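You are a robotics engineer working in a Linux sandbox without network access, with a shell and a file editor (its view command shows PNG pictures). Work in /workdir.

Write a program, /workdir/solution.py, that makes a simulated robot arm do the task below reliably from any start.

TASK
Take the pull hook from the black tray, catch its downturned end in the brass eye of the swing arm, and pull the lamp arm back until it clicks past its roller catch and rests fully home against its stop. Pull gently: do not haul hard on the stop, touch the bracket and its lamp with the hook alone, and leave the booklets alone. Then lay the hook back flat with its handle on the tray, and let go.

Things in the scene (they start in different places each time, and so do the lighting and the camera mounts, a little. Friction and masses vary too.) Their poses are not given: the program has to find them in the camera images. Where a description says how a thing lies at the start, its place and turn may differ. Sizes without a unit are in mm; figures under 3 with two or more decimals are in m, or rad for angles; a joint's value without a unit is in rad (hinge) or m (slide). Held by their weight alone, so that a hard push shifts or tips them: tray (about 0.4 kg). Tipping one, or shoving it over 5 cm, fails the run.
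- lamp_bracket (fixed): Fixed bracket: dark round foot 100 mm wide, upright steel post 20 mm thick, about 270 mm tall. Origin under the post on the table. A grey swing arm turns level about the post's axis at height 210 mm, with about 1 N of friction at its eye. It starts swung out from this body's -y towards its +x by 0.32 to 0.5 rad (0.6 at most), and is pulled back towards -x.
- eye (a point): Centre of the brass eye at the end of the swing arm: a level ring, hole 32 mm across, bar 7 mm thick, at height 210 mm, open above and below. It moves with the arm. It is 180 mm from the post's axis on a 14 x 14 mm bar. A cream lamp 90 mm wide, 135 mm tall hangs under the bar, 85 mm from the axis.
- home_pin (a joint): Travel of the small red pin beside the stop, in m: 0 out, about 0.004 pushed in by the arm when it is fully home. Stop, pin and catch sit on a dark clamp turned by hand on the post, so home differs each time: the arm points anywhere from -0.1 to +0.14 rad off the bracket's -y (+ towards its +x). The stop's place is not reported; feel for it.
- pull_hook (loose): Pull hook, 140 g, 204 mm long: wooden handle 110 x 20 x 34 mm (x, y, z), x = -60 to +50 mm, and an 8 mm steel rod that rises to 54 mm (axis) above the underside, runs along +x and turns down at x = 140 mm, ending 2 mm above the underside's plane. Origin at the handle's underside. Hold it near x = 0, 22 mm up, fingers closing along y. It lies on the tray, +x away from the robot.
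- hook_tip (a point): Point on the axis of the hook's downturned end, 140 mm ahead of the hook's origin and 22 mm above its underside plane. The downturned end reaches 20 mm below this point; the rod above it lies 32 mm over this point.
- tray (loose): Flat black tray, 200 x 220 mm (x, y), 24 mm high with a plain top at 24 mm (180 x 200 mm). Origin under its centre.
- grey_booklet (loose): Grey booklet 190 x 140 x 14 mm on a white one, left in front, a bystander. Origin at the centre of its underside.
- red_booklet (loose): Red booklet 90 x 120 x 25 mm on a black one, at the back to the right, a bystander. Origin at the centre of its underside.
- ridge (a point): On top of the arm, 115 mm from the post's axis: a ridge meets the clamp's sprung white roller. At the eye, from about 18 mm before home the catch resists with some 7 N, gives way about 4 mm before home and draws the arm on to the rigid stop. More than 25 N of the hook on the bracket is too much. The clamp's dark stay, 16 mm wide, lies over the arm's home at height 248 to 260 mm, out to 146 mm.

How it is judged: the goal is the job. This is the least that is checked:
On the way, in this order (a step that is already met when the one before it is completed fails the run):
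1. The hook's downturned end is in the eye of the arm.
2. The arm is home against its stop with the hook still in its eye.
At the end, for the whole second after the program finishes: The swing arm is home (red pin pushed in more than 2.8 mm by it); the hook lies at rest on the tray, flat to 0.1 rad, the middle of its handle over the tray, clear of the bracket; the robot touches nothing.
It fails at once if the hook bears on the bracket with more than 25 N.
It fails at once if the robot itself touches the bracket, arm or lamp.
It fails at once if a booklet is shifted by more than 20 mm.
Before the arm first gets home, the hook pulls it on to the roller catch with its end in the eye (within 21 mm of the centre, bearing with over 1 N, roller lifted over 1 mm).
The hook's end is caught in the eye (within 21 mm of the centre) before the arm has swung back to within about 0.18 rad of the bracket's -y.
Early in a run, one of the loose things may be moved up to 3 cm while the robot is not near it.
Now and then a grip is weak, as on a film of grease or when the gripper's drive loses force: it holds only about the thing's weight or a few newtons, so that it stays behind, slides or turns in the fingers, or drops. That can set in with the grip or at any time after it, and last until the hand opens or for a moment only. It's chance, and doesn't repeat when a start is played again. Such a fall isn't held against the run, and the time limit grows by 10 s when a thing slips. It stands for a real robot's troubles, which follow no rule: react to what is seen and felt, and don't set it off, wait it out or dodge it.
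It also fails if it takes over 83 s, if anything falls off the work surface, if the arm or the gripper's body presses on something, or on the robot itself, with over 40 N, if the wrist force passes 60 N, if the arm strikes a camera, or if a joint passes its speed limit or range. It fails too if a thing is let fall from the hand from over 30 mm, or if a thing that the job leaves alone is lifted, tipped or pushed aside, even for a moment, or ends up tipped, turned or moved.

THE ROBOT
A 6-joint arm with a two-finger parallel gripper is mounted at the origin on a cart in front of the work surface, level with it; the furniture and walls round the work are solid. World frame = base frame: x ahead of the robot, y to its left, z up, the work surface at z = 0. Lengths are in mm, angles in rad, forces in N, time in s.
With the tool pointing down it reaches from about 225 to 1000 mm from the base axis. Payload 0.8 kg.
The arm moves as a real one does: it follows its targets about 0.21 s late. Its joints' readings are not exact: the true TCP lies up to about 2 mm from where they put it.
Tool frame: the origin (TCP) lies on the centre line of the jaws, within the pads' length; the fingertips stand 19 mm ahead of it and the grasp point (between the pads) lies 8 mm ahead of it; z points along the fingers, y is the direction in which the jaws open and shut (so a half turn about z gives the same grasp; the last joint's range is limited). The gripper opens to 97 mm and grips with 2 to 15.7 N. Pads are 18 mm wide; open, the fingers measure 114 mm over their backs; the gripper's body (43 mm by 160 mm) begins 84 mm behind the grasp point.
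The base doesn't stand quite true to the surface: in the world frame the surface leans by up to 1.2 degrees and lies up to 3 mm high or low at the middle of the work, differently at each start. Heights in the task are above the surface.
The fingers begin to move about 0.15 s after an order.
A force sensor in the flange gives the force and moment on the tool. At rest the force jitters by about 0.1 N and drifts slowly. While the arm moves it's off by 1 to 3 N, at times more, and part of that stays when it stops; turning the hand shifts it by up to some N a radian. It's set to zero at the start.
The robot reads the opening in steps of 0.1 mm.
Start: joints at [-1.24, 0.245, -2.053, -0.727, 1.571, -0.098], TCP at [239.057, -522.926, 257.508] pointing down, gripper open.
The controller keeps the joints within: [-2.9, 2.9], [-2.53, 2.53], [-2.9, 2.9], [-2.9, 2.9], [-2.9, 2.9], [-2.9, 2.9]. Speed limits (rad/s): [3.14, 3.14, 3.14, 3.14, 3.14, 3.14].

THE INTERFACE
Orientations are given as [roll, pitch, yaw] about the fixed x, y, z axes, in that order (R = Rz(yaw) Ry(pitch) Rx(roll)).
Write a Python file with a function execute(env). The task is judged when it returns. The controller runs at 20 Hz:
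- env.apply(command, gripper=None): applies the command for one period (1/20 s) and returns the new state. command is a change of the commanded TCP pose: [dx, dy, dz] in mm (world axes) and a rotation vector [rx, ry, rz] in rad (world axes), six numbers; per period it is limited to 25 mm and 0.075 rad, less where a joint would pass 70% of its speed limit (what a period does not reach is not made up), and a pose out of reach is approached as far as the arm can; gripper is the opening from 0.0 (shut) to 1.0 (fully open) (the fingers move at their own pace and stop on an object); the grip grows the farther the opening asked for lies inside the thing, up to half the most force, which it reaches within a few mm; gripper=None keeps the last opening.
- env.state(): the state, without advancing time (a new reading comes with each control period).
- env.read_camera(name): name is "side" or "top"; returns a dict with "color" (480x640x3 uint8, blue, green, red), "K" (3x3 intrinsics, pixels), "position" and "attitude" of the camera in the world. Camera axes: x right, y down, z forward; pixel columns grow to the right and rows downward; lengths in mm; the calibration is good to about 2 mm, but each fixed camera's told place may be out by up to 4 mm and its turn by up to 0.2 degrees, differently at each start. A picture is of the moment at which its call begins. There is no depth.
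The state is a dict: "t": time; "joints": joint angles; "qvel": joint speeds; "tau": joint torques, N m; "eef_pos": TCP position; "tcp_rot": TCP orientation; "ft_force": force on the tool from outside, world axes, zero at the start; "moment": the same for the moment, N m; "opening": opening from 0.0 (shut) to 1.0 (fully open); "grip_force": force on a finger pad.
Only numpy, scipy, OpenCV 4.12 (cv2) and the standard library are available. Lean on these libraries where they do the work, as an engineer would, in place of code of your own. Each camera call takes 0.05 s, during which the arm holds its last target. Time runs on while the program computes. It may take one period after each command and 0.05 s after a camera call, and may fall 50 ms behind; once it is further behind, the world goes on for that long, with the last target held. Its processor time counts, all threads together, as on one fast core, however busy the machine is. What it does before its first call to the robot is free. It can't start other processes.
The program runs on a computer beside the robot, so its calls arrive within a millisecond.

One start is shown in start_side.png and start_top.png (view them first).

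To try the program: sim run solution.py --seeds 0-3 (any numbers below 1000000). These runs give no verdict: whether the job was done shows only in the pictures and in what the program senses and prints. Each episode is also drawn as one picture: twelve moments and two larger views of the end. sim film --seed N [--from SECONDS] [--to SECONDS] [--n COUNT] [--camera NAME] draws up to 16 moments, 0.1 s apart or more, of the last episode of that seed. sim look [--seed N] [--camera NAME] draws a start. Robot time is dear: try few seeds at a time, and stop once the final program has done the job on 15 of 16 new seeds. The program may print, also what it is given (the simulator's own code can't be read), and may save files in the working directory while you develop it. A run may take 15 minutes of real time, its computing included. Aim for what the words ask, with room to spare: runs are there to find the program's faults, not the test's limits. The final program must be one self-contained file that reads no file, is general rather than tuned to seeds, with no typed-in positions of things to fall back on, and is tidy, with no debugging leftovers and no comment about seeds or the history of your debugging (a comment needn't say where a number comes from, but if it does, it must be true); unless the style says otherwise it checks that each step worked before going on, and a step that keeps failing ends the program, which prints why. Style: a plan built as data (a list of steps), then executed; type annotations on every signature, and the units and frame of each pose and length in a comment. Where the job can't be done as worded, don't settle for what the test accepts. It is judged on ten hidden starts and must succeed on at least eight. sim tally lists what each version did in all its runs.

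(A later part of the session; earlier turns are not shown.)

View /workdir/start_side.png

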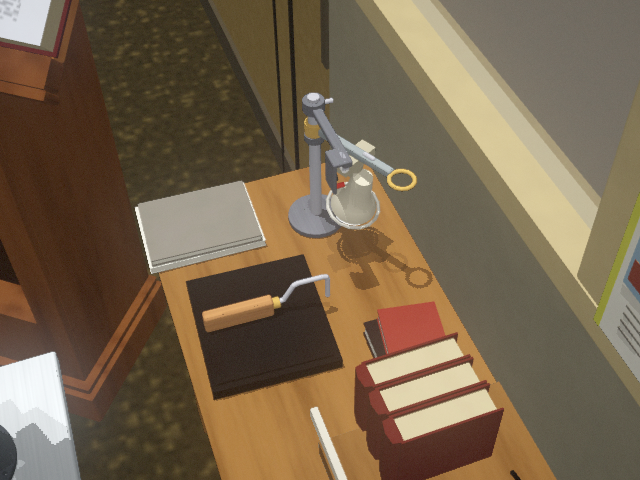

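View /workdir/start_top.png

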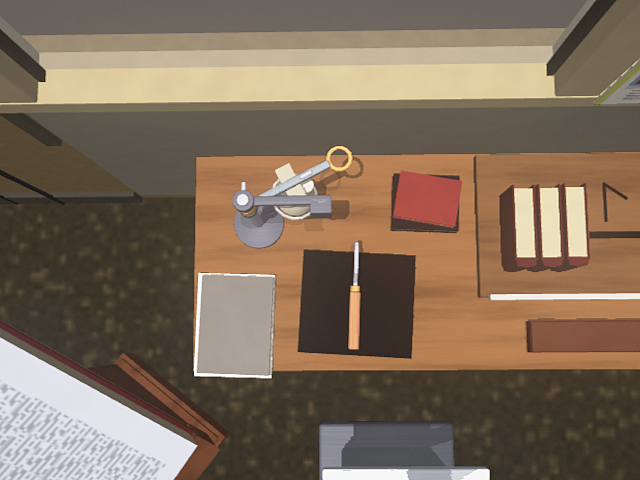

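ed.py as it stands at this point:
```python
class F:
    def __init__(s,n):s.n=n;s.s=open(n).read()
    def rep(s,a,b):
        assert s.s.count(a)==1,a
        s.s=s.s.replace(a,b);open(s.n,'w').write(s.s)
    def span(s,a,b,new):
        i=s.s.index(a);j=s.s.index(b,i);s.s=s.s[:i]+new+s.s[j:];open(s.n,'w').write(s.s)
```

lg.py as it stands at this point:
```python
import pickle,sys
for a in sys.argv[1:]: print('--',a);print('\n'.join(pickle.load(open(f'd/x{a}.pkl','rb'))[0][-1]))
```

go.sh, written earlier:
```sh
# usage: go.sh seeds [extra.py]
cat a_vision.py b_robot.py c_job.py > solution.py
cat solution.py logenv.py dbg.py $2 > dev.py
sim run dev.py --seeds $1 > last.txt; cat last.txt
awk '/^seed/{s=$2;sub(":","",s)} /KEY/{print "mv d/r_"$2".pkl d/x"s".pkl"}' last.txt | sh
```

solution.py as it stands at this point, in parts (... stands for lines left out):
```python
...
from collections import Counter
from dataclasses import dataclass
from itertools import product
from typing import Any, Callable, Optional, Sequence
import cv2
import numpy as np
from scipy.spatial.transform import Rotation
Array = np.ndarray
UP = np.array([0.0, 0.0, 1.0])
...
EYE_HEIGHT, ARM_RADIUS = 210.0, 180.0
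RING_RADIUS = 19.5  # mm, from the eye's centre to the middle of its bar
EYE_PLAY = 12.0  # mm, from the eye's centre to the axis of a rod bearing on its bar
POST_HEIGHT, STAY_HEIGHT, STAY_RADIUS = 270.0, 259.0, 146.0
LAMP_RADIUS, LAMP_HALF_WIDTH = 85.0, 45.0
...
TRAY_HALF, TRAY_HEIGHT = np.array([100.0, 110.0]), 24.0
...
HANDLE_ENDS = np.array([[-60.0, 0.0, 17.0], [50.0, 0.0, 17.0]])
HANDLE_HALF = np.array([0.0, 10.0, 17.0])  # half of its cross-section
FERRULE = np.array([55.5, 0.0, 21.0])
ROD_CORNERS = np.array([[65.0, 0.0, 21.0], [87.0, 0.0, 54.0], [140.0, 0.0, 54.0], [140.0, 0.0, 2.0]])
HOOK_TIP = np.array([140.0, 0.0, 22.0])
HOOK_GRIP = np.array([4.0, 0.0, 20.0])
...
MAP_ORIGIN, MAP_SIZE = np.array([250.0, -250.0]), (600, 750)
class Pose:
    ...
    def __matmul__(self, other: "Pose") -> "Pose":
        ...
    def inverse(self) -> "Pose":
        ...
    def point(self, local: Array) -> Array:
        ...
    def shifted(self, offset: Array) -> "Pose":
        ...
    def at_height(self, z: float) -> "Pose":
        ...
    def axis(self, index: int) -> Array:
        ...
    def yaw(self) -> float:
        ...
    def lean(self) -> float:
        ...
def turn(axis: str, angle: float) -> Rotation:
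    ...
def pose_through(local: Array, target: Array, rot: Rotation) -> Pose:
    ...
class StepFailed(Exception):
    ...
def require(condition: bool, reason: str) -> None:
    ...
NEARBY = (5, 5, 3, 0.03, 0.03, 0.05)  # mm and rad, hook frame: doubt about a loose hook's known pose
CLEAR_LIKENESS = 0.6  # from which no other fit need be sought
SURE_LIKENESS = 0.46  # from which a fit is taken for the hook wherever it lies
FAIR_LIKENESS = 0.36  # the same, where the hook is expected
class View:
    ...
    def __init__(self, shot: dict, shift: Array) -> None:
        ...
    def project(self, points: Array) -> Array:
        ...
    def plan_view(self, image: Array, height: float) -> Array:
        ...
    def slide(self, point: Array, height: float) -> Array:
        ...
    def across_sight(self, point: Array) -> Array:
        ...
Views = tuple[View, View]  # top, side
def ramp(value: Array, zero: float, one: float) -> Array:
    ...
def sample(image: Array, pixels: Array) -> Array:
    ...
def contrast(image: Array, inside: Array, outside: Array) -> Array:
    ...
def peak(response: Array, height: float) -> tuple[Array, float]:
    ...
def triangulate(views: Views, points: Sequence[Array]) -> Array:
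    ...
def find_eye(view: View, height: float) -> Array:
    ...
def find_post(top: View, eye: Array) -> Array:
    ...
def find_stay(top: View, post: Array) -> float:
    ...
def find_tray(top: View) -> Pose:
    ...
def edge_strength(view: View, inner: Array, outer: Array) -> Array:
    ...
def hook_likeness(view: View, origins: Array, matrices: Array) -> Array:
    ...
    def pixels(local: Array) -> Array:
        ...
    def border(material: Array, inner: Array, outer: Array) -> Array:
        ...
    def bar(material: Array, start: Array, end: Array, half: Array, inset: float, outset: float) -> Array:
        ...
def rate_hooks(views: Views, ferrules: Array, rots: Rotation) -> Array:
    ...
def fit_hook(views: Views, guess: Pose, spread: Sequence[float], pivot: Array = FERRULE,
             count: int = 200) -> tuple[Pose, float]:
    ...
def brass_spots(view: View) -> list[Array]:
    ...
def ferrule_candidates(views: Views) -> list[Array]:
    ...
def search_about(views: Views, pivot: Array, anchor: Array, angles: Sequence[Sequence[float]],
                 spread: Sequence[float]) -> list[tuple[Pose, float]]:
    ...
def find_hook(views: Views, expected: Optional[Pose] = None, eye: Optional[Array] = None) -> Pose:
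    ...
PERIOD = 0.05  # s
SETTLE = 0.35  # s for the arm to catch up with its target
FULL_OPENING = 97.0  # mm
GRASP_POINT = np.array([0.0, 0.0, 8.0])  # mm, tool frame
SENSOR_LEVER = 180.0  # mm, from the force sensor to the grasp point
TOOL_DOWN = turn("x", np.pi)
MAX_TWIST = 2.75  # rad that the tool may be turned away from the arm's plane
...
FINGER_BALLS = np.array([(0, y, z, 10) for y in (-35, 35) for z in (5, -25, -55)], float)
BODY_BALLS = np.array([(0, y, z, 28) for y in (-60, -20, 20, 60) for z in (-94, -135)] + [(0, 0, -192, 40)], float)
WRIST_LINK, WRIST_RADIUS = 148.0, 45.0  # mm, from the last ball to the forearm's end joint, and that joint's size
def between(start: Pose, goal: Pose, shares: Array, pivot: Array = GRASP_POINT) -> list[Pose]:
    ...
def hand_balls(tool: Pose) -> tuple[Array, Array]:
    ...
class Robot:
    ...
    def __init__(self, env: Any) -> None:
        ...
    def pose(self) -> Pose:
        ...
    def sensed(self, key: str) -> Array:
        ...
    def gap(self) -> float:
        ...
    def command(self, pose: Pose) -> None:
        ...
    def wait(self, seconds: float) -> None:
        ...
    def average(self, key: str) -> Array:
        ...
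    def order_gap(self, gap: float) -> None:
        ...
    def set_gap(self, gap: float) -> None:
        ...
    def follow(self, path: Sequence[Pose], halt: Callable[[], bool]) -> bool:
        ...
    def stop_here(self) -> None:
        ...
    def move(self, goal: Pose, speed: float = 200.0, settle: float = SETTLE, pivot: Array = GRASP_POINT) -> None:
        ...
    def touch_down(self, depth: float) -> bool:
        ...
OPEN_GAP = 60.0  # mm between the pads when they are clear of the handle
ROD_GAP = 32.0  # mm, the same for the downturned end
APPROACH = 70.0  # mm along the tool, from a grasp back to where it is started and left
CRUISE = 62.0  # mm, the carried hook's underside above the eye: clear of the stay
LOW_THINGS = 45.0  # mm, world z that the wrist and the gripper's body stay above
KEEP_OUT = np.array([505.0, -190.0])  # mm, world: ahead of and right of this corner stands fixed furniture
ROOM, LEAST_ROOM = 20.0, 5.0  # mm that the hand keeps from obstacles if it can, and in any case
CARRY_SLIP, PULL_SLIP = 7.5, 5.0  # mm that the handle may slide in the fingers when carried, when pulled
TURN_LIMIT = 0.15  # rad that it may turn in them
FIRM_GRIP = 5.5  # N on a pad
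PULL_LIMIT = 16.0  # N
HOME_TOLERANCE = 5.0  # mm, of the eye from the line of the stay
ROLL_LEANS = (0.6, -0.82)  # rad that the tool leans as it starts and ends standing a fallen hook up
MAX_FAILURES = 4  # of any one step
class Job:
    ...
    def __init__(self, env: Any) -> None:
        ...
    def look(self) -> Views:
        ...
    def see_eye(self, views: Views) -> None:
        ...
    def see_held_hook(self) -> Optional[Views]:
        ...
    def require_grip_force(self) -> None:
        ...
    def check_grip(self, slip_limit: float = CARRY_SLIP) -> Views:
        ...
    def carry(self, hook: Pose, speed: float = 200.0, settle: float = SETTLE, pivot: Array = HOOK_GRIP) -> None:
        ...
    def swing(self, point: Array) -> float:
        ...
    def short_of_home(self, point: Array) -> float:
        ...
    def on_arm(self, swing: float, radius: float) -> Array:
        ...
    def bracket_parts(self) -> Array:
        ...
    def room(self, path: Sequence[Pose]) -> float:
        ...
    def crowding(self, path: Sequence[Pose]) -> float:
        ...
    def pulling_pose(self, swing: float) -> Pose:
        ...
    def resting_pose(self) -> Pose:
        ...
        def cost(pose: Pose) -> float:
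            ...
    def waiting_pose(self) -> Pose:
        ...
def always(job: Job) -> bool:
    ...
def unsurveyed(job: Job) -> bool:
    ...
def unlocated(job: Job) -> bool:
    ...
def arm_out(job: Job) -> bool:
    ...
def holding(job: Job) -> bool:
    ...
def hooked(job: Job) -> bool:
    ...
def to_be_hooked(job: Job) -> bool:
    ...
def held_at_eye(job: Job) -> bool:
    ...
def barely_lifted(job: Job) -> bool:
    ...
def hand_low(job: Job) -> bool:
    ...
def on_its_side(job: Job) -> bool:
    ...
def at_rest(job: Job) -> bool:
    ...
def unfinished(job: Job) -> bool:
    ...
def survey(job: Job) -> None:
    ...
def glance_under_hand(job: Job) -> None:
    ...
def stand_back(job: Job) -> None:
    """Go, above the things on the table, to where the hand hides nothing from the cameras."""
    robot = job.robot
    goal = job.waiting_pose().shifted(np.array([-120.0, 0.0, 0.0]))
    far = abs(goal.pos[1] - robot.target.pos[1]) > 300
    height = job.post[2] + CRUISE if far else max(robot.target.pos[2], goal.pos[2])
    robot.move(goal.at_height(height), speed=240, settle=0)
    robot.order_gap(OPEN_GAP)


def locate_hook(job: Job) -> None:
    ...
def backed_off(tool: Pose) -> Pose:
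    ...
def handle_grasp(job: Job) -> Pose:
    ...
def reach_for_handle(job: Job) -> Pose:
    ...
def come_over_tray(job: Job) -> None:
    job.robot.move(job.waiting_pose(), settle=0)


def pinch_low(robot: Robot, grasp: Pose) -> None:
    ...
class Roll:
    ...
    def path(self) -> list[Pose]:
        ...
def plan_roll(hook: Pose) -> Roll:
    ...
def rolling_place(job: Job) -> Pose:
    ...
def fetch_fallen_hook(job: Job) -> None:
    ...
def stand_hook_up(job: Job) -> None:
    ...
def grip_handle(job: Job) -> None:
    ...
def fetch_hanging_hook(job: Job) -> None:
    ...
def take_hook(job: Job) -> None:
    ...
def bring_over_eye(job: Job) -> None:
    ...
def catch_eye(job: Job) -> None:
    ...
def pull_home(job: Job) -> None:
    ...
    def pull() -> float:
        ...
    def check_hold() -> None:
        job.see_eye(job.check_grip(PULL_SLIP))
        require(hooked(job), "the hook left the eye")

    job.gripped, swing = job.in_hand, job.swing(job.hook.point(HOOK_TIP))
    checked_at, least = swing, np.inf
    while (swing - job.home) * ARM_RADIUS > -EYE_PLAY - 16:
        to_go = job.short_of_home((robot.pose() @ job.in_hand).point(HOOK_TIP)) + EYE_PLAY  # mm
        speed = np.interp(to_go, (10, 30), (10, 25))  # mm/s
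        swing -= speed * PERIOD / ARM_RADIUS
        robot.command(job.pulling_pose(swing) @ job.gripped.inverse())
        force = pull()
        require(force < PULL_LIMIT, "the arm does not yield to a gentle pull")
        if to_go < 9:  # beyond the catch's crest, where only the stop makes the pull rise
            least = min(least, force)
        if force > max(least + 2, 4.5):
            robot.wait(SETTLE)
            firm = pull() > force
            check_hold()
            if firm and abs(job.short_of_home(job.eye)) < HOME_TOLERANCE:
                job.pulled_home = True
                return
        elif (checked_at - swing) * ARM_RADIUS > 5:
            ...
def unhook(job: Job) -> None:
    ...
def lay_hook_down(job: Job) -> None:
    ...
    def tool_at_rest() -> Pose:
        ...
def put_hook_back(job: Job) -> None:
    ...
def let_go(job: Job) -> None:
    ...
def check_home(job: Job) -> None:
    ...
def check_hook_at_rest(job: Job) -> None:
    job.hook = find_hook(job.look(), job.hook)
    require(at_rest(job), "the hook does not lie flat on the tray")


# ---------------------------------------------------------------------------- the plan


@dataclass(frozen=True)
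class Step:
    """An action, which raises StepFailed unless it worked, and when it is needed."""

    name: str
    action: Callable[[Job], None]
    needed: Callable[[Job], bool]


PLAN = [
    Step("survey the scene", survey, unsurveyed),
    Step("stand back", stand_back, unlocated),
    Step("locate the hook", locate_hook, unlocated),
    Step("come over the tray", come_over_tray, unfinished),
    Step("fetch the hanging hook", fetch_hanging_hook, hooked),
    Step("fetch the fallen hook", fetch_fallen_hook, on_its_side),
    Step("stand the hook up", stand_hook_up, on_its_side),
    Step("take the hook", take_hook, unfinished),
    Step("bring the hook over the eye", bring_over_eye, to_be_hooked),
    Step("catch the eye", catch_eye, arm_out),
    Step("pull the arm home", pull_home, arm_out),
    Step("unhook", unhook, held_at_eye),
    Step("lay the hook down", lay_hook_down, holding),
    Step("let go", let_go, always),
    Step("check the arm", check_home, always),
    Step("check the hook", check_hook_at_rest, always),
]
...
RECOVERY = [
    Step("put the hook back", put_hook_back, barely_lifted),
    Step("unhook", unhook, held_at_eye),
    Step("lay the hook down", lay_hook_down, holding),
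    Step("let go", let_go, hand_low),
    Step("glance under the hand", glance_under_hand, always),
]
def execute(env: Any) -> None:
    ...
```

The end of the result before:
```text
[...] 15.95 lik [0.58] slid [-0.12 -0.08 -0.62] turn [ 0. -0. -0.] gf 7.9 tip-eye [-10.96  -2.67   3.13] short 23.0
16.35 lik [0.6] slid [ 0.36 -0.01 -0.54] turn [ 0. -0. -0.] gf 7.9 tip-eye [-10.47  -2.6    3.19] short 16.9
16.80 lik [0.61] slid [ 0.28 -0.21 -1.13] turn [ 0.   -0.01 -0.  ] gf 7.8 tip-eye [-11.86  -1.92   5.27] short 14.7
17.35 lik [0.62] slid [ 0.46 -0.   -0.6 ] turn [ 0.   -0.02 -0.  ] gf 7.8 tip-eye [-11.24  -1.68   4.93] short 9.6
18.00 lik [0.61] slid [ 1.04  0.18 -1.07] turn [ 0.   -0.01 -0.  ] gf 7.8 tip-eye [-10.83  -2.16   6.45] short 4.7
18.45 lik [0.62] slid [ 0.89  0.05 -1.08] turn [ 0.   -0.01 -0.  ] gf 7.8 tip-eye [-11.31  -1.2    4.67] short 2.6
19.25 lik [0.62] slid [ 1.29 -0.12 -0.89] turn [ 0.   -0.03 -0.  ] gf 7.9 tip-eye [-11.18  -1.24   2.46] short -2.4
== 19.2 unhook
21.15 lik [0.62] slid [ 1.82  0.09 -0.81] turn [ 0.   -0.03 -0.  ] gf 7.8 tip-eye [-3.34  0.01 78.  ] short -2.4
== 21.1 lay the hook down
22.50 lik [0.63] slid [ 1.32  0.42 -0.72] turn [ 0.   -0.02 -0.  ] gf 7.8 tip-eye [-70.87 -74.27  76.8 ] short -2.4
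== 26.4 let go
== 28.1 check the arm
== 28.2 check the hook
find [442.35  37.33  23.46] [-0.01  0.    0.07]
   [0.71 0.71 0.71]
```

```bash
cd /workdir; python3 - <<'E'
from ed import F
f=F('c_job.py')
f.rep('''speed=240, settle=0)
    robot.order_gap(OPEN_GAP)
''','''speed=240, settle=0)
''')
f.rep('''    job.robot.move(job.waiting_pose(), settle=0)''','''    job.robot.order_gap(OPEN_GAP)
    job.robot.move(job.waiting_pose(), settle=0)''')
f.rep('''                job.pulled_home = True
                return
''','''                print(f"Stop felt with {pull():.1f} N, the eye {job.short_of_home(job.eye):+.1f} mm from the stay's line.")
                job.pulled_home = True
                return
            least = np.inf
''')
f.rep("7.5, 5.0  #","7.5, 5.5  #")
E
cat > weak.py <<'E'

_cg=Job.check_grip
def _c(j,*a):
    v=_cg(j,*a);s=j.env;d=s.__dict__.setdefault('dn',set());n=s.phase[0]
    if n not in d and (n=='take the hook' or n=='pull the arm home' and j.short_of_home(j.eye)<16): d.add(n);raise StepFailed('TEST')
    return v
Job.check_grip=_c
E
sh go.sh 16,17 weak.py; python3 lg.py 16 17| grep -e == -e 'short -\?[0-9]\.'|cut -c1-140; python3 -m pyflakes solution.py; awk 'length>120' solution.py; sed -n '/-- the job/,$p' solution.py
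```

```text
seed 16: ran (64.33 s, 1.72 s of it while the program computed)
  peaks (forces smoothed over 0.04 s; joint_speed as a share of its limit): {'wrist_N': 11.45, 'joint_speed': 0.3}
  printed:
    8.3 s: could not take the hook: TEST
    30.9 s: could not pull the arm home: TEST
    Stop felt with 6.2 N, the eye -1.6 mm from the stay's line.
    Done: the arm is home and the hook lies on the tray.
    KEY 414.196
seed 17: ran (61.21 s, 1.71 s of it while the program computed)
  peaks (forces smoothed over 0.04 s; joint_speed as a share of its limit): {'wrist_N': 10.57, 'joint_speed': 0.31}
  printed:
    8.3 s: could not take the hook: TEST
    29.3 s: could not pull the arm home: TEST
    Stop felt with 7.6 N, the eye +0.9 mm from the stay's line.
    Done: the arm is home and the hook lies on the tray.
    KEY 426.164
seed 16 drawn, picture: /workdir/pics/film_59_16.png
seed 17 drawn, picture: /workdir/pics/film_59_17.png
2 run
== 0.0 survey the scene
== 0.5 stand back
== 2.9 locate the hook
== 3.2 come over the tray
== 4.4 take the hook
== 8.3 put the hook back
== 9.2 lay the hook down
== 13.3 let go
== 15.1 glance under the hand
== 15.2 come over the tray
== 15.4 take the hook
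== 19.0 bring the hook over the eye
== 23.3 catch the eye
== 24.6 pull the arm home
== 30.9 unhook
== 32.9 lay the hook down
== 38.2 let go
== 40.0 glance under the hand
== 40.1 come over the tray
== 40.3 take the hook
== 43.9 bring the hook over the eye
== 48.0 catch the eye
== 49.3 pull the arm home
51.42 lik [0.68] slid [ 0.27  0.35 -0.6 ] turn [-0.   -0.04  0.  ] gf 7.8 tip-eye [-11.83   1.56   1.77] short 7.3
52.07 lik [0.68] slid [ 0.51 -0.04  0.14] turn [ 0.   -0.03  0.  ] gf 7.9 tip-eye [-12.11   2.22  -1.13] short -0.7
52.57 lik [0.67] slid [ 0.99  0.36 -0.14] turn [-0.   -0.05  0.  ] gf 7.8 tip-eye [-12.16   2.03  -2.78] short -1.6
== 52.6 unhook
54.57 lik [0.7] slid [ 0.99 -0.11 -0.05] turn [ 0.   -0.06  0.  ] gf 7.8 tip-eye [-3.32  1.08 79.18] short -1.6
== 54.6 lay the hook down
55.92 lik [0.69] slid [ 0.37  1.22 -1.01] turn [-0.   -0.05  0.  ] gf 7.8 tip-eye [-38.79 -70.67  85.86] short -1.6
== 59.9 let go
== 61.7 check the arm
== 61.8 check the hook
== 0.0 survey the scene
== 0.5 stand back
== 3.0 locate the hook
== 3.3 come over the tray
== 4.5 take the hook
== 8.3 put the hook back
== 9.1 lay the hook down
== 13.1 let go
== 14.8 glance under the hand
== 14.9 come over the tray
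== 15.2 take the hook
== 18.8 bring the hook over the eye
== 22.9 catch the eye
== 24.2 pull the arm home
29.32 lik [0.59] slid [-1.06  0.07 -0.36] turn [-0. -0. -0.] gf 7.8 tip-eye [-11.59  -0.46   6.02] short 7.9
== 29.3 unhook
31.37 lik [0.6] slid [-0.73 -0.18  0.16] turn [-0.   -0.02 -0.  ] gf 7.8 tip-eye [ 2.67  0.77 74.54] short 4.9
== 31.4 lay the hook down
32.62 lik [0.63] slid [-1.12  0.62 -0.37] turn [-0.   -0.03  0.  ] gf 7.8 tip-eye [-69.44 -45.94  77.55] short 4.9
== 36.4 let go
== 38.2 glance under the hand
== 38.3 come over the tray
== 38.5 take the hook
41.11 lik [0.67] slid [-0.24 -2.14  2.65] turn [ 0. -0.  0.] gf 7.8 tip-eye [ -66.78  -48.13 -167.56] short 4.9
42.11 lik [0.67] slid [-0.16  0.23 -0.87] turn [-0.  0. -0.] gf 7.8 tip-eye [ -67.63  -48.37 -152.06] short 4.9
== 42.1 bring the hook over the eye
44.31 lik [0.65] slid [-0.11 -0.21  4.88] turn [ 0.   -0.01  0.  ] gf 7.8 tip-eye [-67.66 -47.95  75.84] short 4.9
46.06 lik [0.63] slid [ 0.54 -0.97  5.41] turn [ 0.   -0.01  0.  ] gf 7.8 tip-eye [ 1.15  0.31 41.62] short 4.9
== 46.1 catch the eye
47.36 lik [0.62] slid [ 0.43 -1.28  5.84] turn [ 0.   -0.01  0.  ] gf 7.8 tip-eye [0.01 0.65 2.89] short 4.9
== 47.4 pull the arm home
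47.96 lik [0.62] slid [-0.46  0.52  0.05] turn [-0. -0.  0.] gf 7.9 tip-eye [-2.76 -0.94  0.02] short 4.9
48.56 lik [0.61] slid [-0.05  0.17 -0.41] turn [-0. -0.  0.] gf 7.8 tip-eye [-8.31 -1.09  2.72] short 4.9
49.16 lik [0.62] slid [ 0.13  0.21 -0.33] turn [-0.    0.01  0.  ] gf 7.9 tip-eye [-11.16   0.83   5.36] short 3.9
49.81 lik [0.64] slid [ 0.25  0.38 -0.09] turn [-0.   -0.01  0.  ] gf 7.8 tip-eye [-11.21  -0.31   3.94] short 0.9
== 49.8 unhook
51.71 lik [0.63] slid [-0.37  0.26 -0.56] turn [ 0.   -0.02  0.  ] gf 7.8 tip-eye [-5.48  1.03 78.42] short 1.9
== 51.7 lay the hook down
52.96 lik [0.65] slid [-0.29  1.06 -0.57] turn [ 0.   -0.02  0.  ] gf 7.8 tip-eye [-67.24 -46.06  78.87] short 1.9
== 56.8 let go
== 58.6 check the arm
== 58.7 check the hook
                print(f"Stop felt with {pull():.1f} N, the eye {job.short_of_home(job.eye):+.1f} mm from the stay's line.")
# ---------------------------------------------------------------------------- the job

OPEN_GAP = 60.0  # mm between the pads when they are clear of the handle
ROD_GAP = 32.0  # mm, the same for the downturned end
APPROACH = 70.0  # mm along the tool, from a grasp back to where it is started and left
CRUISE = 62.0  # mm, the carried hook's underside above the eye: clear of the stay
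LOW_THINGS = 45.0  # mm, world z that the wrist and the gripper's body stay above
KEEP_OUT = np.array([505.0, -190.0])  # mm, world: ahead of and right of this corner stands fixed furniture
ROOM, LEAST_ROOM = 20.0, 5.0  # mm that the hand keeps from obstacles if it can, and in any case
CARRY_SLIP, PULL_SLIP = 7.5, 5.5  # mm that the handle may slide in the fingers when carried, when pulled
TURN_LIMIT = 0.15  # rad that it may turn in them
FIRM_GRIP = 5.5  # N on a pad
PULL_LIMIT = 16.0  # N
HOME_TOLERANCE = 5.0  # mm, of the eye from the line of the stay
ROLL_LEANS = (0.6, -0.82)  # rad that the tool leans as it starts and ends standing a fallen hook up
MAX_FAILURES = 4  # of any one step


class Job:
    """The robot and what is known of the scene.  Positions and poses are in the world frame."""

    post: Array  # mm, the post's axis at the eye's height
    home: float  # rad, swing of the stay
    eye: Array  # mm, as last seen
    hook: Pose  # as last seen
    tray: Pose  # of its top, as last seen
    taken_at: Pose  # of the tool, when it took the hook
    gripped: Pose  # of the hook in the tool frame, from which slip is measured
    in_hand: Pose  # of the hook in the tool frame, as last seen

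    def __init__(self, env: Any) -> None:
        self.env = env
        self.robot = Robot(env)
        self.camera_shifts = np.zeros((2, 3))  # mm, added to the told places of the two cameras
        self.surveyed = False
        self.located = False
        self.pulled_home = False

    def look(self) -> Views:
        top, side = self.env.read_camera("top"), self.env.read_camera("side")
        return View(top, self.camera_shifts[0]), View(side, self.camera_shifts[1])

    def see_eye(self, views: Views) -> None:
        self.eye = find_eye(views[0], self.post[2])

    def see_held_hook(self) -> Optional[Views]:
        """Measure how the hook lies in the fingers; return the pictures if it was recognised in them."""
        require(holding(self), "the hook fell from the fingers")
        tool = self.robot.pose()
        views = self.look()
        self.hook = tool @ self.in_hand
        fits = [fit_hook(views, self.hook, (3, 1.5, 3, 0, 0.05, 0), HOOK_GRIP)]
        if fits[0][1] < SURE_LIKENESS:
            far = [fit_hook(views, self.hook, (12, 2, 8, 0, pitch, 0), HOOK_GRIP, 600) for pitch in (0.15, 0.6)]
            fits += [fit for fit in far if fit[1] > SURE_LIKENESS]
        hook, likeness = max(fits, key=lambda fit: fit[1])
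        if likeness < FAIR_LIKENESS:
            return None
        self.hook, self.in_hand = hook, tool.inverse() @ hook
        return views

    def require_grip_force(self) -> None:
        require(self.robot.sensed("grip_force") > FIRM_GRIP, "the gripper has lost force")

    def check_grip(self, slip_limit: float = CARRY_SLIP) -> Views:
        """Make sure that the hook has not slid (mm) or turned in the fingers; return the pictures used."""
        views = self.see_held_hook()
        if views is None:
            raise StepFailed("the hook is not seen where it was in the fingers")
        slid = np.linalg.norm((self.in_hand.point(HOOK_GRIP) - self.gripped.point(HOOK_GRIP))[[0, 2]])
        turned = (self.in_hand.rot * self.gripped.rot.inv()).magnitude()
        require(slid < slip_limit and turned < TURN_LIMIT,
                f"the hook slid {slid:.0f} mm and turned {turned:.2f} rad in the fingers")
        self.require_grip_force()
        return views

    def carry(self, hook: Pose, speed: float = 200.0, settle: float = SETTLE, pivot: Array = HOOK_GRIP) -> None:
        """Move the held hook to the pose `hook` at `speed` (mm/s), `pivot` (mm, hook frame) going straight."""
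        self.robot.move(hook @ self.in_hand.inverse(), speed, settle, self.in_hand.point(pivot))
        require(holding(self), "the hook fell from the fingers")

    def swing(self, point: Array) -> float:
        return float(np.arctan2(point[0] - self.post[0], self.post[1] - point[1]))

    def short_of_home(self, point: Array) -> float:
        """Way (mm) along the eye's arc from `point` to the line of the stay."""
        return (self.swing(point) - self.home) * ARM_RADIUS

    def on_arm(self, swing: float, radius: float) -> Array:
        return self.post + radius * np.array([np.sin(swing), -np.cos(swing), 0.0])

    def bracket_parts(self) -> Array:
        """Upright cylinders that stand for the bracket: x, y, radius, bottom, top; mm, world."""
        swing = self.swing(self.eye)
        parts = [(self.post, 22, 0, POST_HEIGHT),
                 (self.on_arm(swing, LAMP_RADIUS), LAMP_HALF_WIDTH, 65, 205),
                 (self.on_arm(swing, 140), 15, 203, 222),  # bar
                 (self.eye, 23, 206, 214),
                 (self.on_arm(self.home - 0.08, 128), 26, 190, 260)]  # stop and catch
        parts += [(self.on_arm(self.home, radius), 12, 248, 260) for radius in (40, 65, 90)]  # stay
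        return np.array([(*centre[:2], *size) for centre, *size in parts])

    def room(self, path: Sequence[Pose]) -> float:
        """Least distance (mm) of the hand from bracket, furniture and low things, along `path`."""
        x, y, radius, bottom, top = self.bracket_parts().T[:, :, None]
        least = np.inf
        for tool in path:
            centres, radii = hand_balls(tool)
            beside = np.hypot(centres[:, 0] - x, centres[:, 1] - y) - radius
            over = np.maximum(bottom - centres[:, 2], centres[:, 2] - top)
            to_bracket = np.hypot(beside.clip(0), over.clip(0)) - radii
            to_furniture = np.linalg.norm(((KEEP_OUT - centres[:, :2]) * (1, -1)).clip(0), axis=1) - radii
            to_low_things = (centres[:, 2] - radii - LOW_THINGS)[len(FINGER_BALLS):]
            least = min(least, to_bracket.min(), to_furniture.min(), to_low_things.min())
        return float(least)

    def crowding(self, path: Sequence[Pose]) -> float:
        """How much room (mm) the hand lacks along `path`."""
        return max(ROOM - self.room(path), 0.0)

    def pulling_pose(self, swing: float) -> Pose:
        """The hook with its end on the eye's arc, level with the grip, its handle clear of the clamp."""
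        bearing = np.array([HOOK_TIP[0], 0.0, HOOK_GRIP[2]])  # mm, hook frame
        return pose_through(bearing, self.on_arm(swing, ARM_RADIUS), turn("z", (swing + self.home) / 2))

    def resting_pose(self) -> Pose:
        """The hook on the tray, as near its middle as leaves room to the bracket above."""
        x, y, radius = self.bracket_parts().T[:3]

        def cost(pose: Pose) -> float:
            tip = pose.point(HOOK_TIP)
            room = (np.hypot(tip[0] - x, tip[1] - y) - radius).min()
            return float(0.1 * np.linalg.norm(pose.pos - self.tray.pos) - min(room, 50))

        return min((self.tray @ Pose(np.array([-44.0, aside, 0.0]), Rotation.identity())
                    for aside in range(-60, 1, 10)), key=cost)

    def waiting_pose(self) -> Pose:
        """The tool a little above the tray, from where it goes to the hook."""
        return Pose(self.resting_pose().pos + 100 * UP, TOOL_DOWN)


# ---------------------------------------------------------------------------- conditions


def always(job: Job) -> bool:
    return True


def unsurveyed(job: Job) -> bool:
    return not job.surveyed


def unlocated(job: Job) -> bool:
    return not job.located


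def arm_out(job: Job) -> bool:
    return not job.pulled_home


def holding(job: Job) -> bool:
    """Whether the fingers are shut on the sides of the handle."""
    return abs(job.robot.gap() - 2 * HANDLE_HALF[1]) < 5


def hooked(job: Job) -> bool:
    """Whether the hook's downturned end, as last seen, passes through the eye."""
    end = job.hook.point(np.linspace(*ROD_CORNERS[2:], 12))
    return bool(np.linalg.norm(end - job.eye, axis=1).min() < RING_RADIUS)


def to_be_hooked(job: Job) -> bool:
    return arm_out(job) and not hooked(job)


def held_at_eye(job: Job) -> bool:
    return holding(job) and bool(np.linalg.norm(job.hook.point(HOOK_TIP) - job.eye) < CRUISE)


def barely_lifted(job: Job) -> bool:
    return holding(job) and bool(np.linalg.norm(job.robot.target.pos - job.taken_at.pos) < 25)


def hand_low(job: Job) -> bool:
    return bool(job.robot.target.pos[2] < job.waiting_pose().pos[2] - 10)


def on_its_side(job: Job) -> bool:
    return bool(abs(job.hook.axis(1)[2]) > 0.7)


def at_rest(job: Job) -> bool:
    middle = job.tray.inverse().point(job.hook.point(HANDLE_ENDS.mean(axis=0)))  # mm, tray frame
    return job.hook.lean() < 0.1 and bool(np.all(abs(middle[:2]) < TRAY_HALF - 15))


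def unfinished(job: Job) -> bool:
    return arm_out(job) or not at_rest(job)


# ---------------------------------------------------------------------------- actions


def survey(job: Job) -> None:
    """Make the cameras agree on the eye and on the tray's height, then find bracket and tray."""
    views = job.look()
    sightings = [find_eye(view, EYE_HEIGHT) for view in views]
    require(np.linalg.norm(sightings[0] - sightings[1]) < 30, "the cameras disagree about the eye")
    eye = triangulate(views, sightings)
    job.camera_shifts += [view.across_sight(seen) @ (eye - view.position) for view, seen in zip(views, sightings)]
    hook = find_hook(job.look())
    rise = (TRAY_HEIGHT - hook.pos[2]) * UP
    require(abs(rise[2]) < 22, "the hook is not seen at the tray's height")
    job.camera_shifts += rise
    job.eye, job.hook = eye + rise, hook.shifted(rise)
    top, _ = job.look()
    job.post = find_post(top, job.eye)
    job.home = find_stay(top, job.post)
    job.tray = find_tray(top)
    job.surveyed = True


def glance_under_hand(job: Job) -> None:
    """See whether the hook just let go of lies flat on the tray, which saves a search for it."""
    job.hook, likeness = fit_hook(job.look(), job.hook, NEARBY)
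    job.located = likeness > CLEAR_LIKENESS and at_rest(job)


def stand_back(job: Job) -> None:
    """Go, above the things on the table, to where the hand hides nothing from the cameras."""
    robot = job.robot
    goal = job.waiting_pose().shifted(np.array([-120.0, 0.0, 0.0]))
< truncated lines 329-354 >
..._pose()
    if hooked(job):  # a hanging hook lets the fingers twist it
        heading = np.arctan2(-hook.axis(1)[0], hook.axis(1)[1])
        twists = np.arange(-0.6, 0.61, 0.2)
    else:
        heading, twists = hook.yaw(), [0.0]
    bearing = np.arctan2(hook.pos[1], hook.pos[0])
    slope = -np.arcsin(hook.axis(0)[2])
    leans = np.arange(-0.9, 0.91, 0.15)
    best = (np.inf, [])
    for misfit, twist, lean in sorted((8 * abs(twist) + 4 * abs(lean - slope), twist, lean)
                                      for twist, lean in product(twists, leans)):
        if misfit > best[0]:
            break
        yaw = np.clip(heading + twist, bearing - MAX_TWIST, bearing + MAX_TWIST)
        grasp = pose_through(GRASP_POINT, hook.point(HOOK_GRIP), turn("z", yaw) * turn("y", lean) * TOOL_DOWN)
        path = (between(waiting, backed_off(grasp), np.linspace(0.4, 1, 4))
                + between(backed_off(grasp), grasp, np.linspace(0.25, 1, 4)))
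        best = min(best, (misfit + job.crowding(path), path), key=lambda option: option[0])
    require(job.room(best[1]) > LEAST_ROOM, "the hook lies too near the bracket to be taken")
    return best[1][-1]


def reach_for_handle(job: Job) -> Pose:
    """Bring the open hand before the handle, looking again on the way; return the grasp."""
    for _ in range(3):
        aimed_at = job.hook
        job.robot.move(backed_off(handle_grasp(job)), settle=0.15)
        job.hook = find_hook(job.look(), aimed_at, job.eye if hooked(job) else None)
        if np.linalg.norm(job.hook.point(HOOK_GRIP) - aimed_at.point(HOOK_GRIP)) < 12:
            return handle_grasp(job)
        job.tray = find_tray(job.look()[0])
    raise StepFailed("the hook keeps moving")


def come_over_tray(job: Job) -> None:
    job.robot.order_gap(OPEN_GAP)
    job.robot.move(job.waiting_pose(), settle=0)


def pinch_low(robot: Robot, grasp: Pose) -> None:
    """Shut the fingers at `grasp` with their tips just off the surface, which is found by touch."""
    robot.move(grasp.shifted(9 * UP), speed=80)
    if robot.touch_down(22):
        robot.move(robot.target.shifted(1.5 * UP), settle=0)
    robot.set_gap(0.0)


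@dataclass(frozen=True)
class Roll:
    """Tool poses (world frame) that stand a fallen hook up, turning about `pivot` (mm, tool frame)."""

    above: Pose
    start: Pose
    end: Pose
    away: Pose
    pivot: Array

    def path(self) -> list[Pose]:
        return [self.above, *between(self.start, self.end, np.linspace(0, 1, 5), self.pivot), self.away]


def plan_roll(hook: Pose) -> Roll:
    """The roll of a hook on its side about the handle's lower edge, held by the downturned end."""
    side = np.sign(hook.axis(1)[2])
    across = turn("z", -np.copysign(np.pi / 2, hook.yaw())) * TOOL_DOWN
    first, last = (turn("z", hook.yaw()) * turn("x", side * lean) * across for lean in ROLL_LEANS)
    start = pose_through(GRASP_POINT, hook.point(HOOK_TIP) + 5 * UP, first)
    edge = hook.point(np.array([0.0, -side * HANDLE_HALF[1], 0.0]))
    pivot = start.inverse().point(edge)
    end = pose_through(pivot, edge, last)
    return Roll(start.shifted(35 * UP), start, end, end.shifted(15 * UP - 30 * end.axis(2)), pivot)


def rolling_place(job: Job) -> Pose:
    """Pose on the tray for the fallen hook, still on its side, with room for the hand to roll it."""
    lying = turn("x", np.sign(job.hook.axis(1)[2]) * np.pi / 2)
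    supports = np.array([[-20.0, 0.0, -30.0], [-20.0, 0.0, 35.0], [160.0, 0.0, -30.0], [160.0, 0.0, 35.0]])  # mm, hook
    best = (np.inf, job.hook)
    for effort, x, y, yaw in sorted((3 * abs(yaw) + 0.02 * np.hypot(x, y), x, y, yaw) for x, y, yaw
                                    in product(range(-60, 61, 20), range(-60, 61, 20), np.arange(-2.4, 2.5, 0.3))):
        if effort > best[0]:
            break
        on_tray = pose_through(supports.mean(axis=0), np.array([x, y, HANDLE_HALF[1]]), turn("z", yaw) * lying)
        if np.all(abs(on_tray.point(supports)[:, :2]) < TRAY_HALF + 11):
            place = job.tray @ on_tray
            at_handle = Pose(place.pos + 20 * UP, turn("z", place.yaw()) * TOOL_DOWN)
            crowding = job.crowding([at_handle, backed_off(at_handle), *plan_roll(place).path()])
            best = min(best, (effort + crowding, place), key=lambda option: option[0])
    require(job.room(plan_roll(best[1]).path()) > LEAST_ROOM, "there is no room to stand the hook up")
    return best[1]


def fetch_fallen_hook(job: Job) -> None:
    """Lay a hook that has fallen on its side where the hand has room to stand it up."""
    robot = job.robot
    place, grasp = rolling_place(job), handle_grasp(job)
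    robot.move(backed_off(grasp), settle=0)
    pinch_low(robot, grasp)
    require(abs(robot.gap() - 2 * HANDLE_HALF[2]) < 6, "the fingers did not shut on the fallen handle")
    closing = grasp.axis(1) * np.sign(grasp.axis(1) @ job.hook.axis(2))
    squared = Rotation.align_vectors([closing], [job.hook.axis(2)])[0] * job.hook.rot
    middle = np.array([HOOK_GRIP[0], 0.0, HANDLE_HALF[2]])  # mm, hook frame: the pads centre it
    release = place @ pose_through(middle, grasp.point(GRASP_POINT), squared).inverse() @ grasp
    robot.move(backed_off(robot.target), settle=0)
    robot.move(robot.target.shifted((job.waiting_pose().pos - robot.target.pos) * (1 - UP)), settle=0)
    robot.move(release.at_height(robot.target.pos[2]), settle=0)
    require(robot.gap() > HANDLE_HALF[2], "the hook fell from the fingers")
    robot.move(release.shifted(9 * UP))
    require(robot.touch_down(26), "the tray was not felt under the hook")
    let_go(job)
    job.hook = place


def stand_hook_up(job: Job) -> None:
    """Roll the hook past its balance by the downturned end, so that it settles on its underside."""
    robot, roll = job.robot, plan_roll(job.hook)
    robot.order_gap(ROD_GAP)
    robot.move(roll.above, settle=0)
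    pinch_low(robot, roll.start)
    require(4 < robot.gap() < 13, "the fingers did not shut on the hook's end")
    robot.move(roll.end.shifted((robot.target.pos - roll.start.pos) * UP), pivot=roll.pivot)
    robot.set_gap(ROD_GAP)
    robot.move(roll.away, settle=0)
    robot.move(Pose(roll.away.pos + 50 * UP, turn("z", roll.away.yaw()) * TOOL_DOWN), settle=0)
    robot.order_gap(OPEN_GAP)
    robot.move(job.waiting_pose())
    job.hook = roll.end @ roll.start.inverse() @ job.hook
    locate_hook(job)
    require(not on_its_side(job), "the hook fell back on its side")


def grip_handle(job: Job) -> None:
    job.taken_at = reach_for_handle(job)
    along = (job.taken_at.inverse() @ job.hook).axis(0)  # tool frame; the pads leave only the pitch free
    job.in_hand = pose_through(HOOK_GRIP, GRASP_POINT, TOOL_DOWN * turn("y", np.arctan2(along[2], along[0])))
    job.gripped = job.in_hand
    job.robot.move(job.taken_at, speed=80)
    job.robot.set_gap(0.0)
    require(holding(job), "the fingers did not shut on the handle")


def fetch_hanging_hook(job: Job) -> None:
    """Swing a hook that hangs from the eye up level, lift it out and lay it on the tray."""
    grip_handle(job)
    level = pose_through(HOOK_TIP, job.eye, turn("z", job.swing(job.eye) + 0.25))
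    job.carry(level, speed=80, settle=0, pivot=HOOK_TIP)
    job.carry(level.at_height(job.eye[2] + CRUISE), speed=80, settle=0)
    lay_hook_down(job)
    let_go(job)
    check_hook_at_rest(job)


def take_hook(job: Job) -> None:
    """Grip the handle, and try the grip with a short lift."""
    grip_handle(job)
    job.see_held_hook()
    job.gripped = job.in_hand
    job.require_grip_force()
    job.robot.move(job.robot.target.shifted(15 * UP), speed=30)
    job.check_grip()


def bring_over_eye(job: Job) -> None:
    rest, cruise = job.resting_pose(), job.post[2] + CRUISE
    job.carry(job.hook.at_height(LOW_THINGS + 20), settle=0)
    job.carry(rest.at_height(LOW_THINGS + 20), settle=0)
    job.carry(rest.at_height(cruise))
    job.see_eye(job.check_grip())
    above = job.pulling_pose(job.swing(job.eye))
    job.carry(above.at_height(cruise), settle=0)
    for _ in range(3):
        job.carry(above.at_height(job.eye[2] + 18))
        job.check_grip()
        if np.linalg.norm((job.hook.point(HOOK_TIP) - job.eye)[:2]) < 6:
            return
    raise StepFailed("the hook's end does not line up with the eye")


def catch_eye(job: Job) -> None:
    job.carry(job.pulling_pose(job.swing(job.eye)), speed=45)
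    job.see_eye(job.check_grip())
    require(np.linalg.norm(job.hook.point(HOOK_TIP) - job.eye) < 17, "the hook's end is not in the eye")


def pull_home(job: Job) -> None:
    """Draw the eye along its arc until the catch gives way and the pull builds up on the stop."""
    robot = job.robot
    free = robot.average("moment")

    def pull() -> float:
        """The pull along the hook, N, from the moment, which is steadier than the force."""
        return float((free - robot.sensed("moment")) @ job.hook.axis(1)) * 1000 / SENSOR_LEVER

    def check_hold() -> None:
        job.see_eye(job.check_grip(PULL_SLIP))
        require(hooked(job), "the hook left the eye")

    job.gripped, swing = job.in_hand, job.swing(job.hook.point(HOOK_TIP))
    checked_at, least = swing, np.inf
    while (swing - job.home) * ARM_RADIUS > -EYE_PLAY - 16:
        to_go = job.short_of_home((robot.pose() @ job.in_hand).point(HOOK_TIP)) + EYE_PLAY  # mm
        speed = np.interp(to_go, (10, 30), (10, 25))  # mm/s
        swing -= speed * PERIOD / ARM_RADIUS
        robot.command(job.pulling_pose(swing) @ job.gripped.inverse())
        force = pull()
        require(force < PULL_LIMIT, "the arm does not yield to a gentle pull")
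        if to_go < 9:  # beyond the catch's crest, where only the stop makes the pull rise
            least = min(least, force)
        if force > max(least + 2, 4.5):
            robot.wait(SETTLE)
            firm = pull() > force
            check_hold()
            if firm and abs(job.short_of_home(job.eye)) < HOME_TOLERANCE:
                print(f"Stop felt with {pull():.1f} N, the eye {job.short_of_home(job.eye):+.1f} mm from the stay's line.")
                job.pulled_home = True
                return
            least = np.inf
        elif (checked_at - swing) * ARM_RADIUS > 5:
            check_hold()
            checked_at = swing
    raise StepFailed("the stop was not felt")


def unhook(job: Job) -> None:
    """Slacken the pull, and lift the hook out of the eye and above the stay."""
    robot = job.robot
    if hooked(job):
        slack = 0.85 * (job.eye - job.hook.point(HOOK_TIP)) * (1 - UP)  # mm, level
        robot.move(robot.target.shifted(slack), speed=30, settle=0.1)
    for _ in range(3):
        robot.move(robot.target.shifted((job.eye[2] + CRUISE - job.hook.point(ROD_CORNERS[3])[2]) * UP), speed=80)
        job.see_held_hook()
        if job.hook.point(ROD_CORNERS[3])[2] > job.eye[2] + CRUISE / 2:
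            return
    raise StepFailed("the hook does not come free of the eye")


def lay_hook_down(job: Job) -> None:
    """Set the hook on the tray; one that has turned far in the fingers levels itself there."""
    robot, rest = job.robot, job.resting_pose()

    def tool_at_rest() -> Pose:
        pinch = job.in_hand.inverse().point(GRASP_POINT)  # mm, hook frame
        droop = np.arctan2(job.in_hand.axis(0)[2], job.in_hand.axis(0)[0])
        return pose_through(GRASP_POINT, rest.point(pinch),
                            rest.rot * turn("y", -np.clip(droop, -0.4, 0.6)) * TOOL_DOWN)

    height = max(robot.target.pos[2], tool_at_rest().pos[2] + 30)
    robot.move(robot.target.at_height(height), settle=0)
    robot.move(pose_through(GRASP_POINT, rest.pos, rest.rot * TOOL_DOWN).at_height(height))
    job.see_held_hook()
    robot.move(tool_at_rest().shifted(6 * UP), speed=150 if job.hook.lean() < 0.5 else 70)
    require(robot.touch_down(24), "the tray was not felt under the hook")
    job.hook = rest


def put_hook_back(job: Job) -> None:
    """Lower a hook that has hardly left its place, as far as it came up with the fingers."""
    sunk = (job.taken_at @ job.in_hand).point(HOOK_GRIP)[2] - (job.taken_at @ job.gripped).point(HOOK_GRIP)[2]
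    job.robot.move(job.taken_at.shifted(np.clip(-sunk, 0, 15) * UP), speed=30)


def let_go(job: Job) -> None:
    job.robot.set_gap(OPEN_GAP)
    require(job.robot.gap() > OPEN_GAP - 10, "the fingers did not open")
    job.robot.move(backed_off(job.robot.target), settle=0.2)


def check_home(job: Job) -> None:
    job.see_eye(job.look())
    job.pulled_home = abs(job.short_of_home(job.eye)) < HOME_TOLERANCE
    require(job.pulled_home, "the arm did not stay home")


def check_hook_at_rest(job: Job) -> None:
    job.hook = find_hook(job.look(), job.hook)
    require(at_rest(job), "the hook does not lie flat on the tray")


# ---------------------------------------------------------------------------- the plan


@dataclass(frozen=True)
class Step:
    """An action, which raises StepFailed unless it worked, and when it is needed."""

    name: str
    action: Callable[[Job], None]
    needed: Callable[[Job], bool]


PLAN = [
    Step("survey the scene", survey, unsurveyed),
    Step("stand back", stand_back, unlocated),
    Step("locate the hook", locate_hook, unlocated),
    Step("come over the tray", come_over_tray, unfinished),
    Step("fetch the hanging hook", fetch_hanging_hook, hooked),
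    Step("fetch the fallen hook", fetch_fallen_hook, on_its_side),
    Step("stand the hook up", stand_hook_up, on_its_side),
    Step("take the hook", take_hook, unfinished),
    Step("bring the hook over the eye", bring_over_eye, to_be_hooked),
    Step("catch the eye", catch_eye, arm_out),
    Step("pull the arm home", pull_home, arm_out),
    Step("unhook", unhook, held_at_eye),
    Step("lay the hook down", lay_hook_down, holding),
    Step("let go", let_go, always),
    Step("check the arm", check_home, always),
    Step("check the hook", check_hook_at_rest, always),
]

# After a failure these steps empty the hand, and the plan starts again.
RECOVERY = [
    Step("put the hook back", put_hook_back, barely_lifted),
    Step("unhook", unhook, held_at_eye),
    Step("lay the hook down", lay_hook_down, holding),
    Step("let go", let_go, hand_low),
    Step("glance under the hand", glance_under_hand, always),
]


def execute(env: Any) -> None:
    cv2.setNumThreads(1)
    job = Job(env)
    failures: Counter[str] = Counter()
    steps = list(PLAN)
    while steps:
        step = steps.pop(0)
        if not step.needed(job):
            continue
        try:
            step.action(job)
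        except StepFailed as failure:
            print(f"{env.state()['t']:.1f} s: could not {step.name}: {failure}")
            failures[step.name] += 1
            if failures[step.name] == MAX_FAILURES:
                print(f"Giving up: '{step.name}' keeps failing.")
                return
            job.located = False
            steps = (RECOVERY if job.surveyed else []) + PLAN
    print("Done: the arm is home and the hook lies on the tray.")
```

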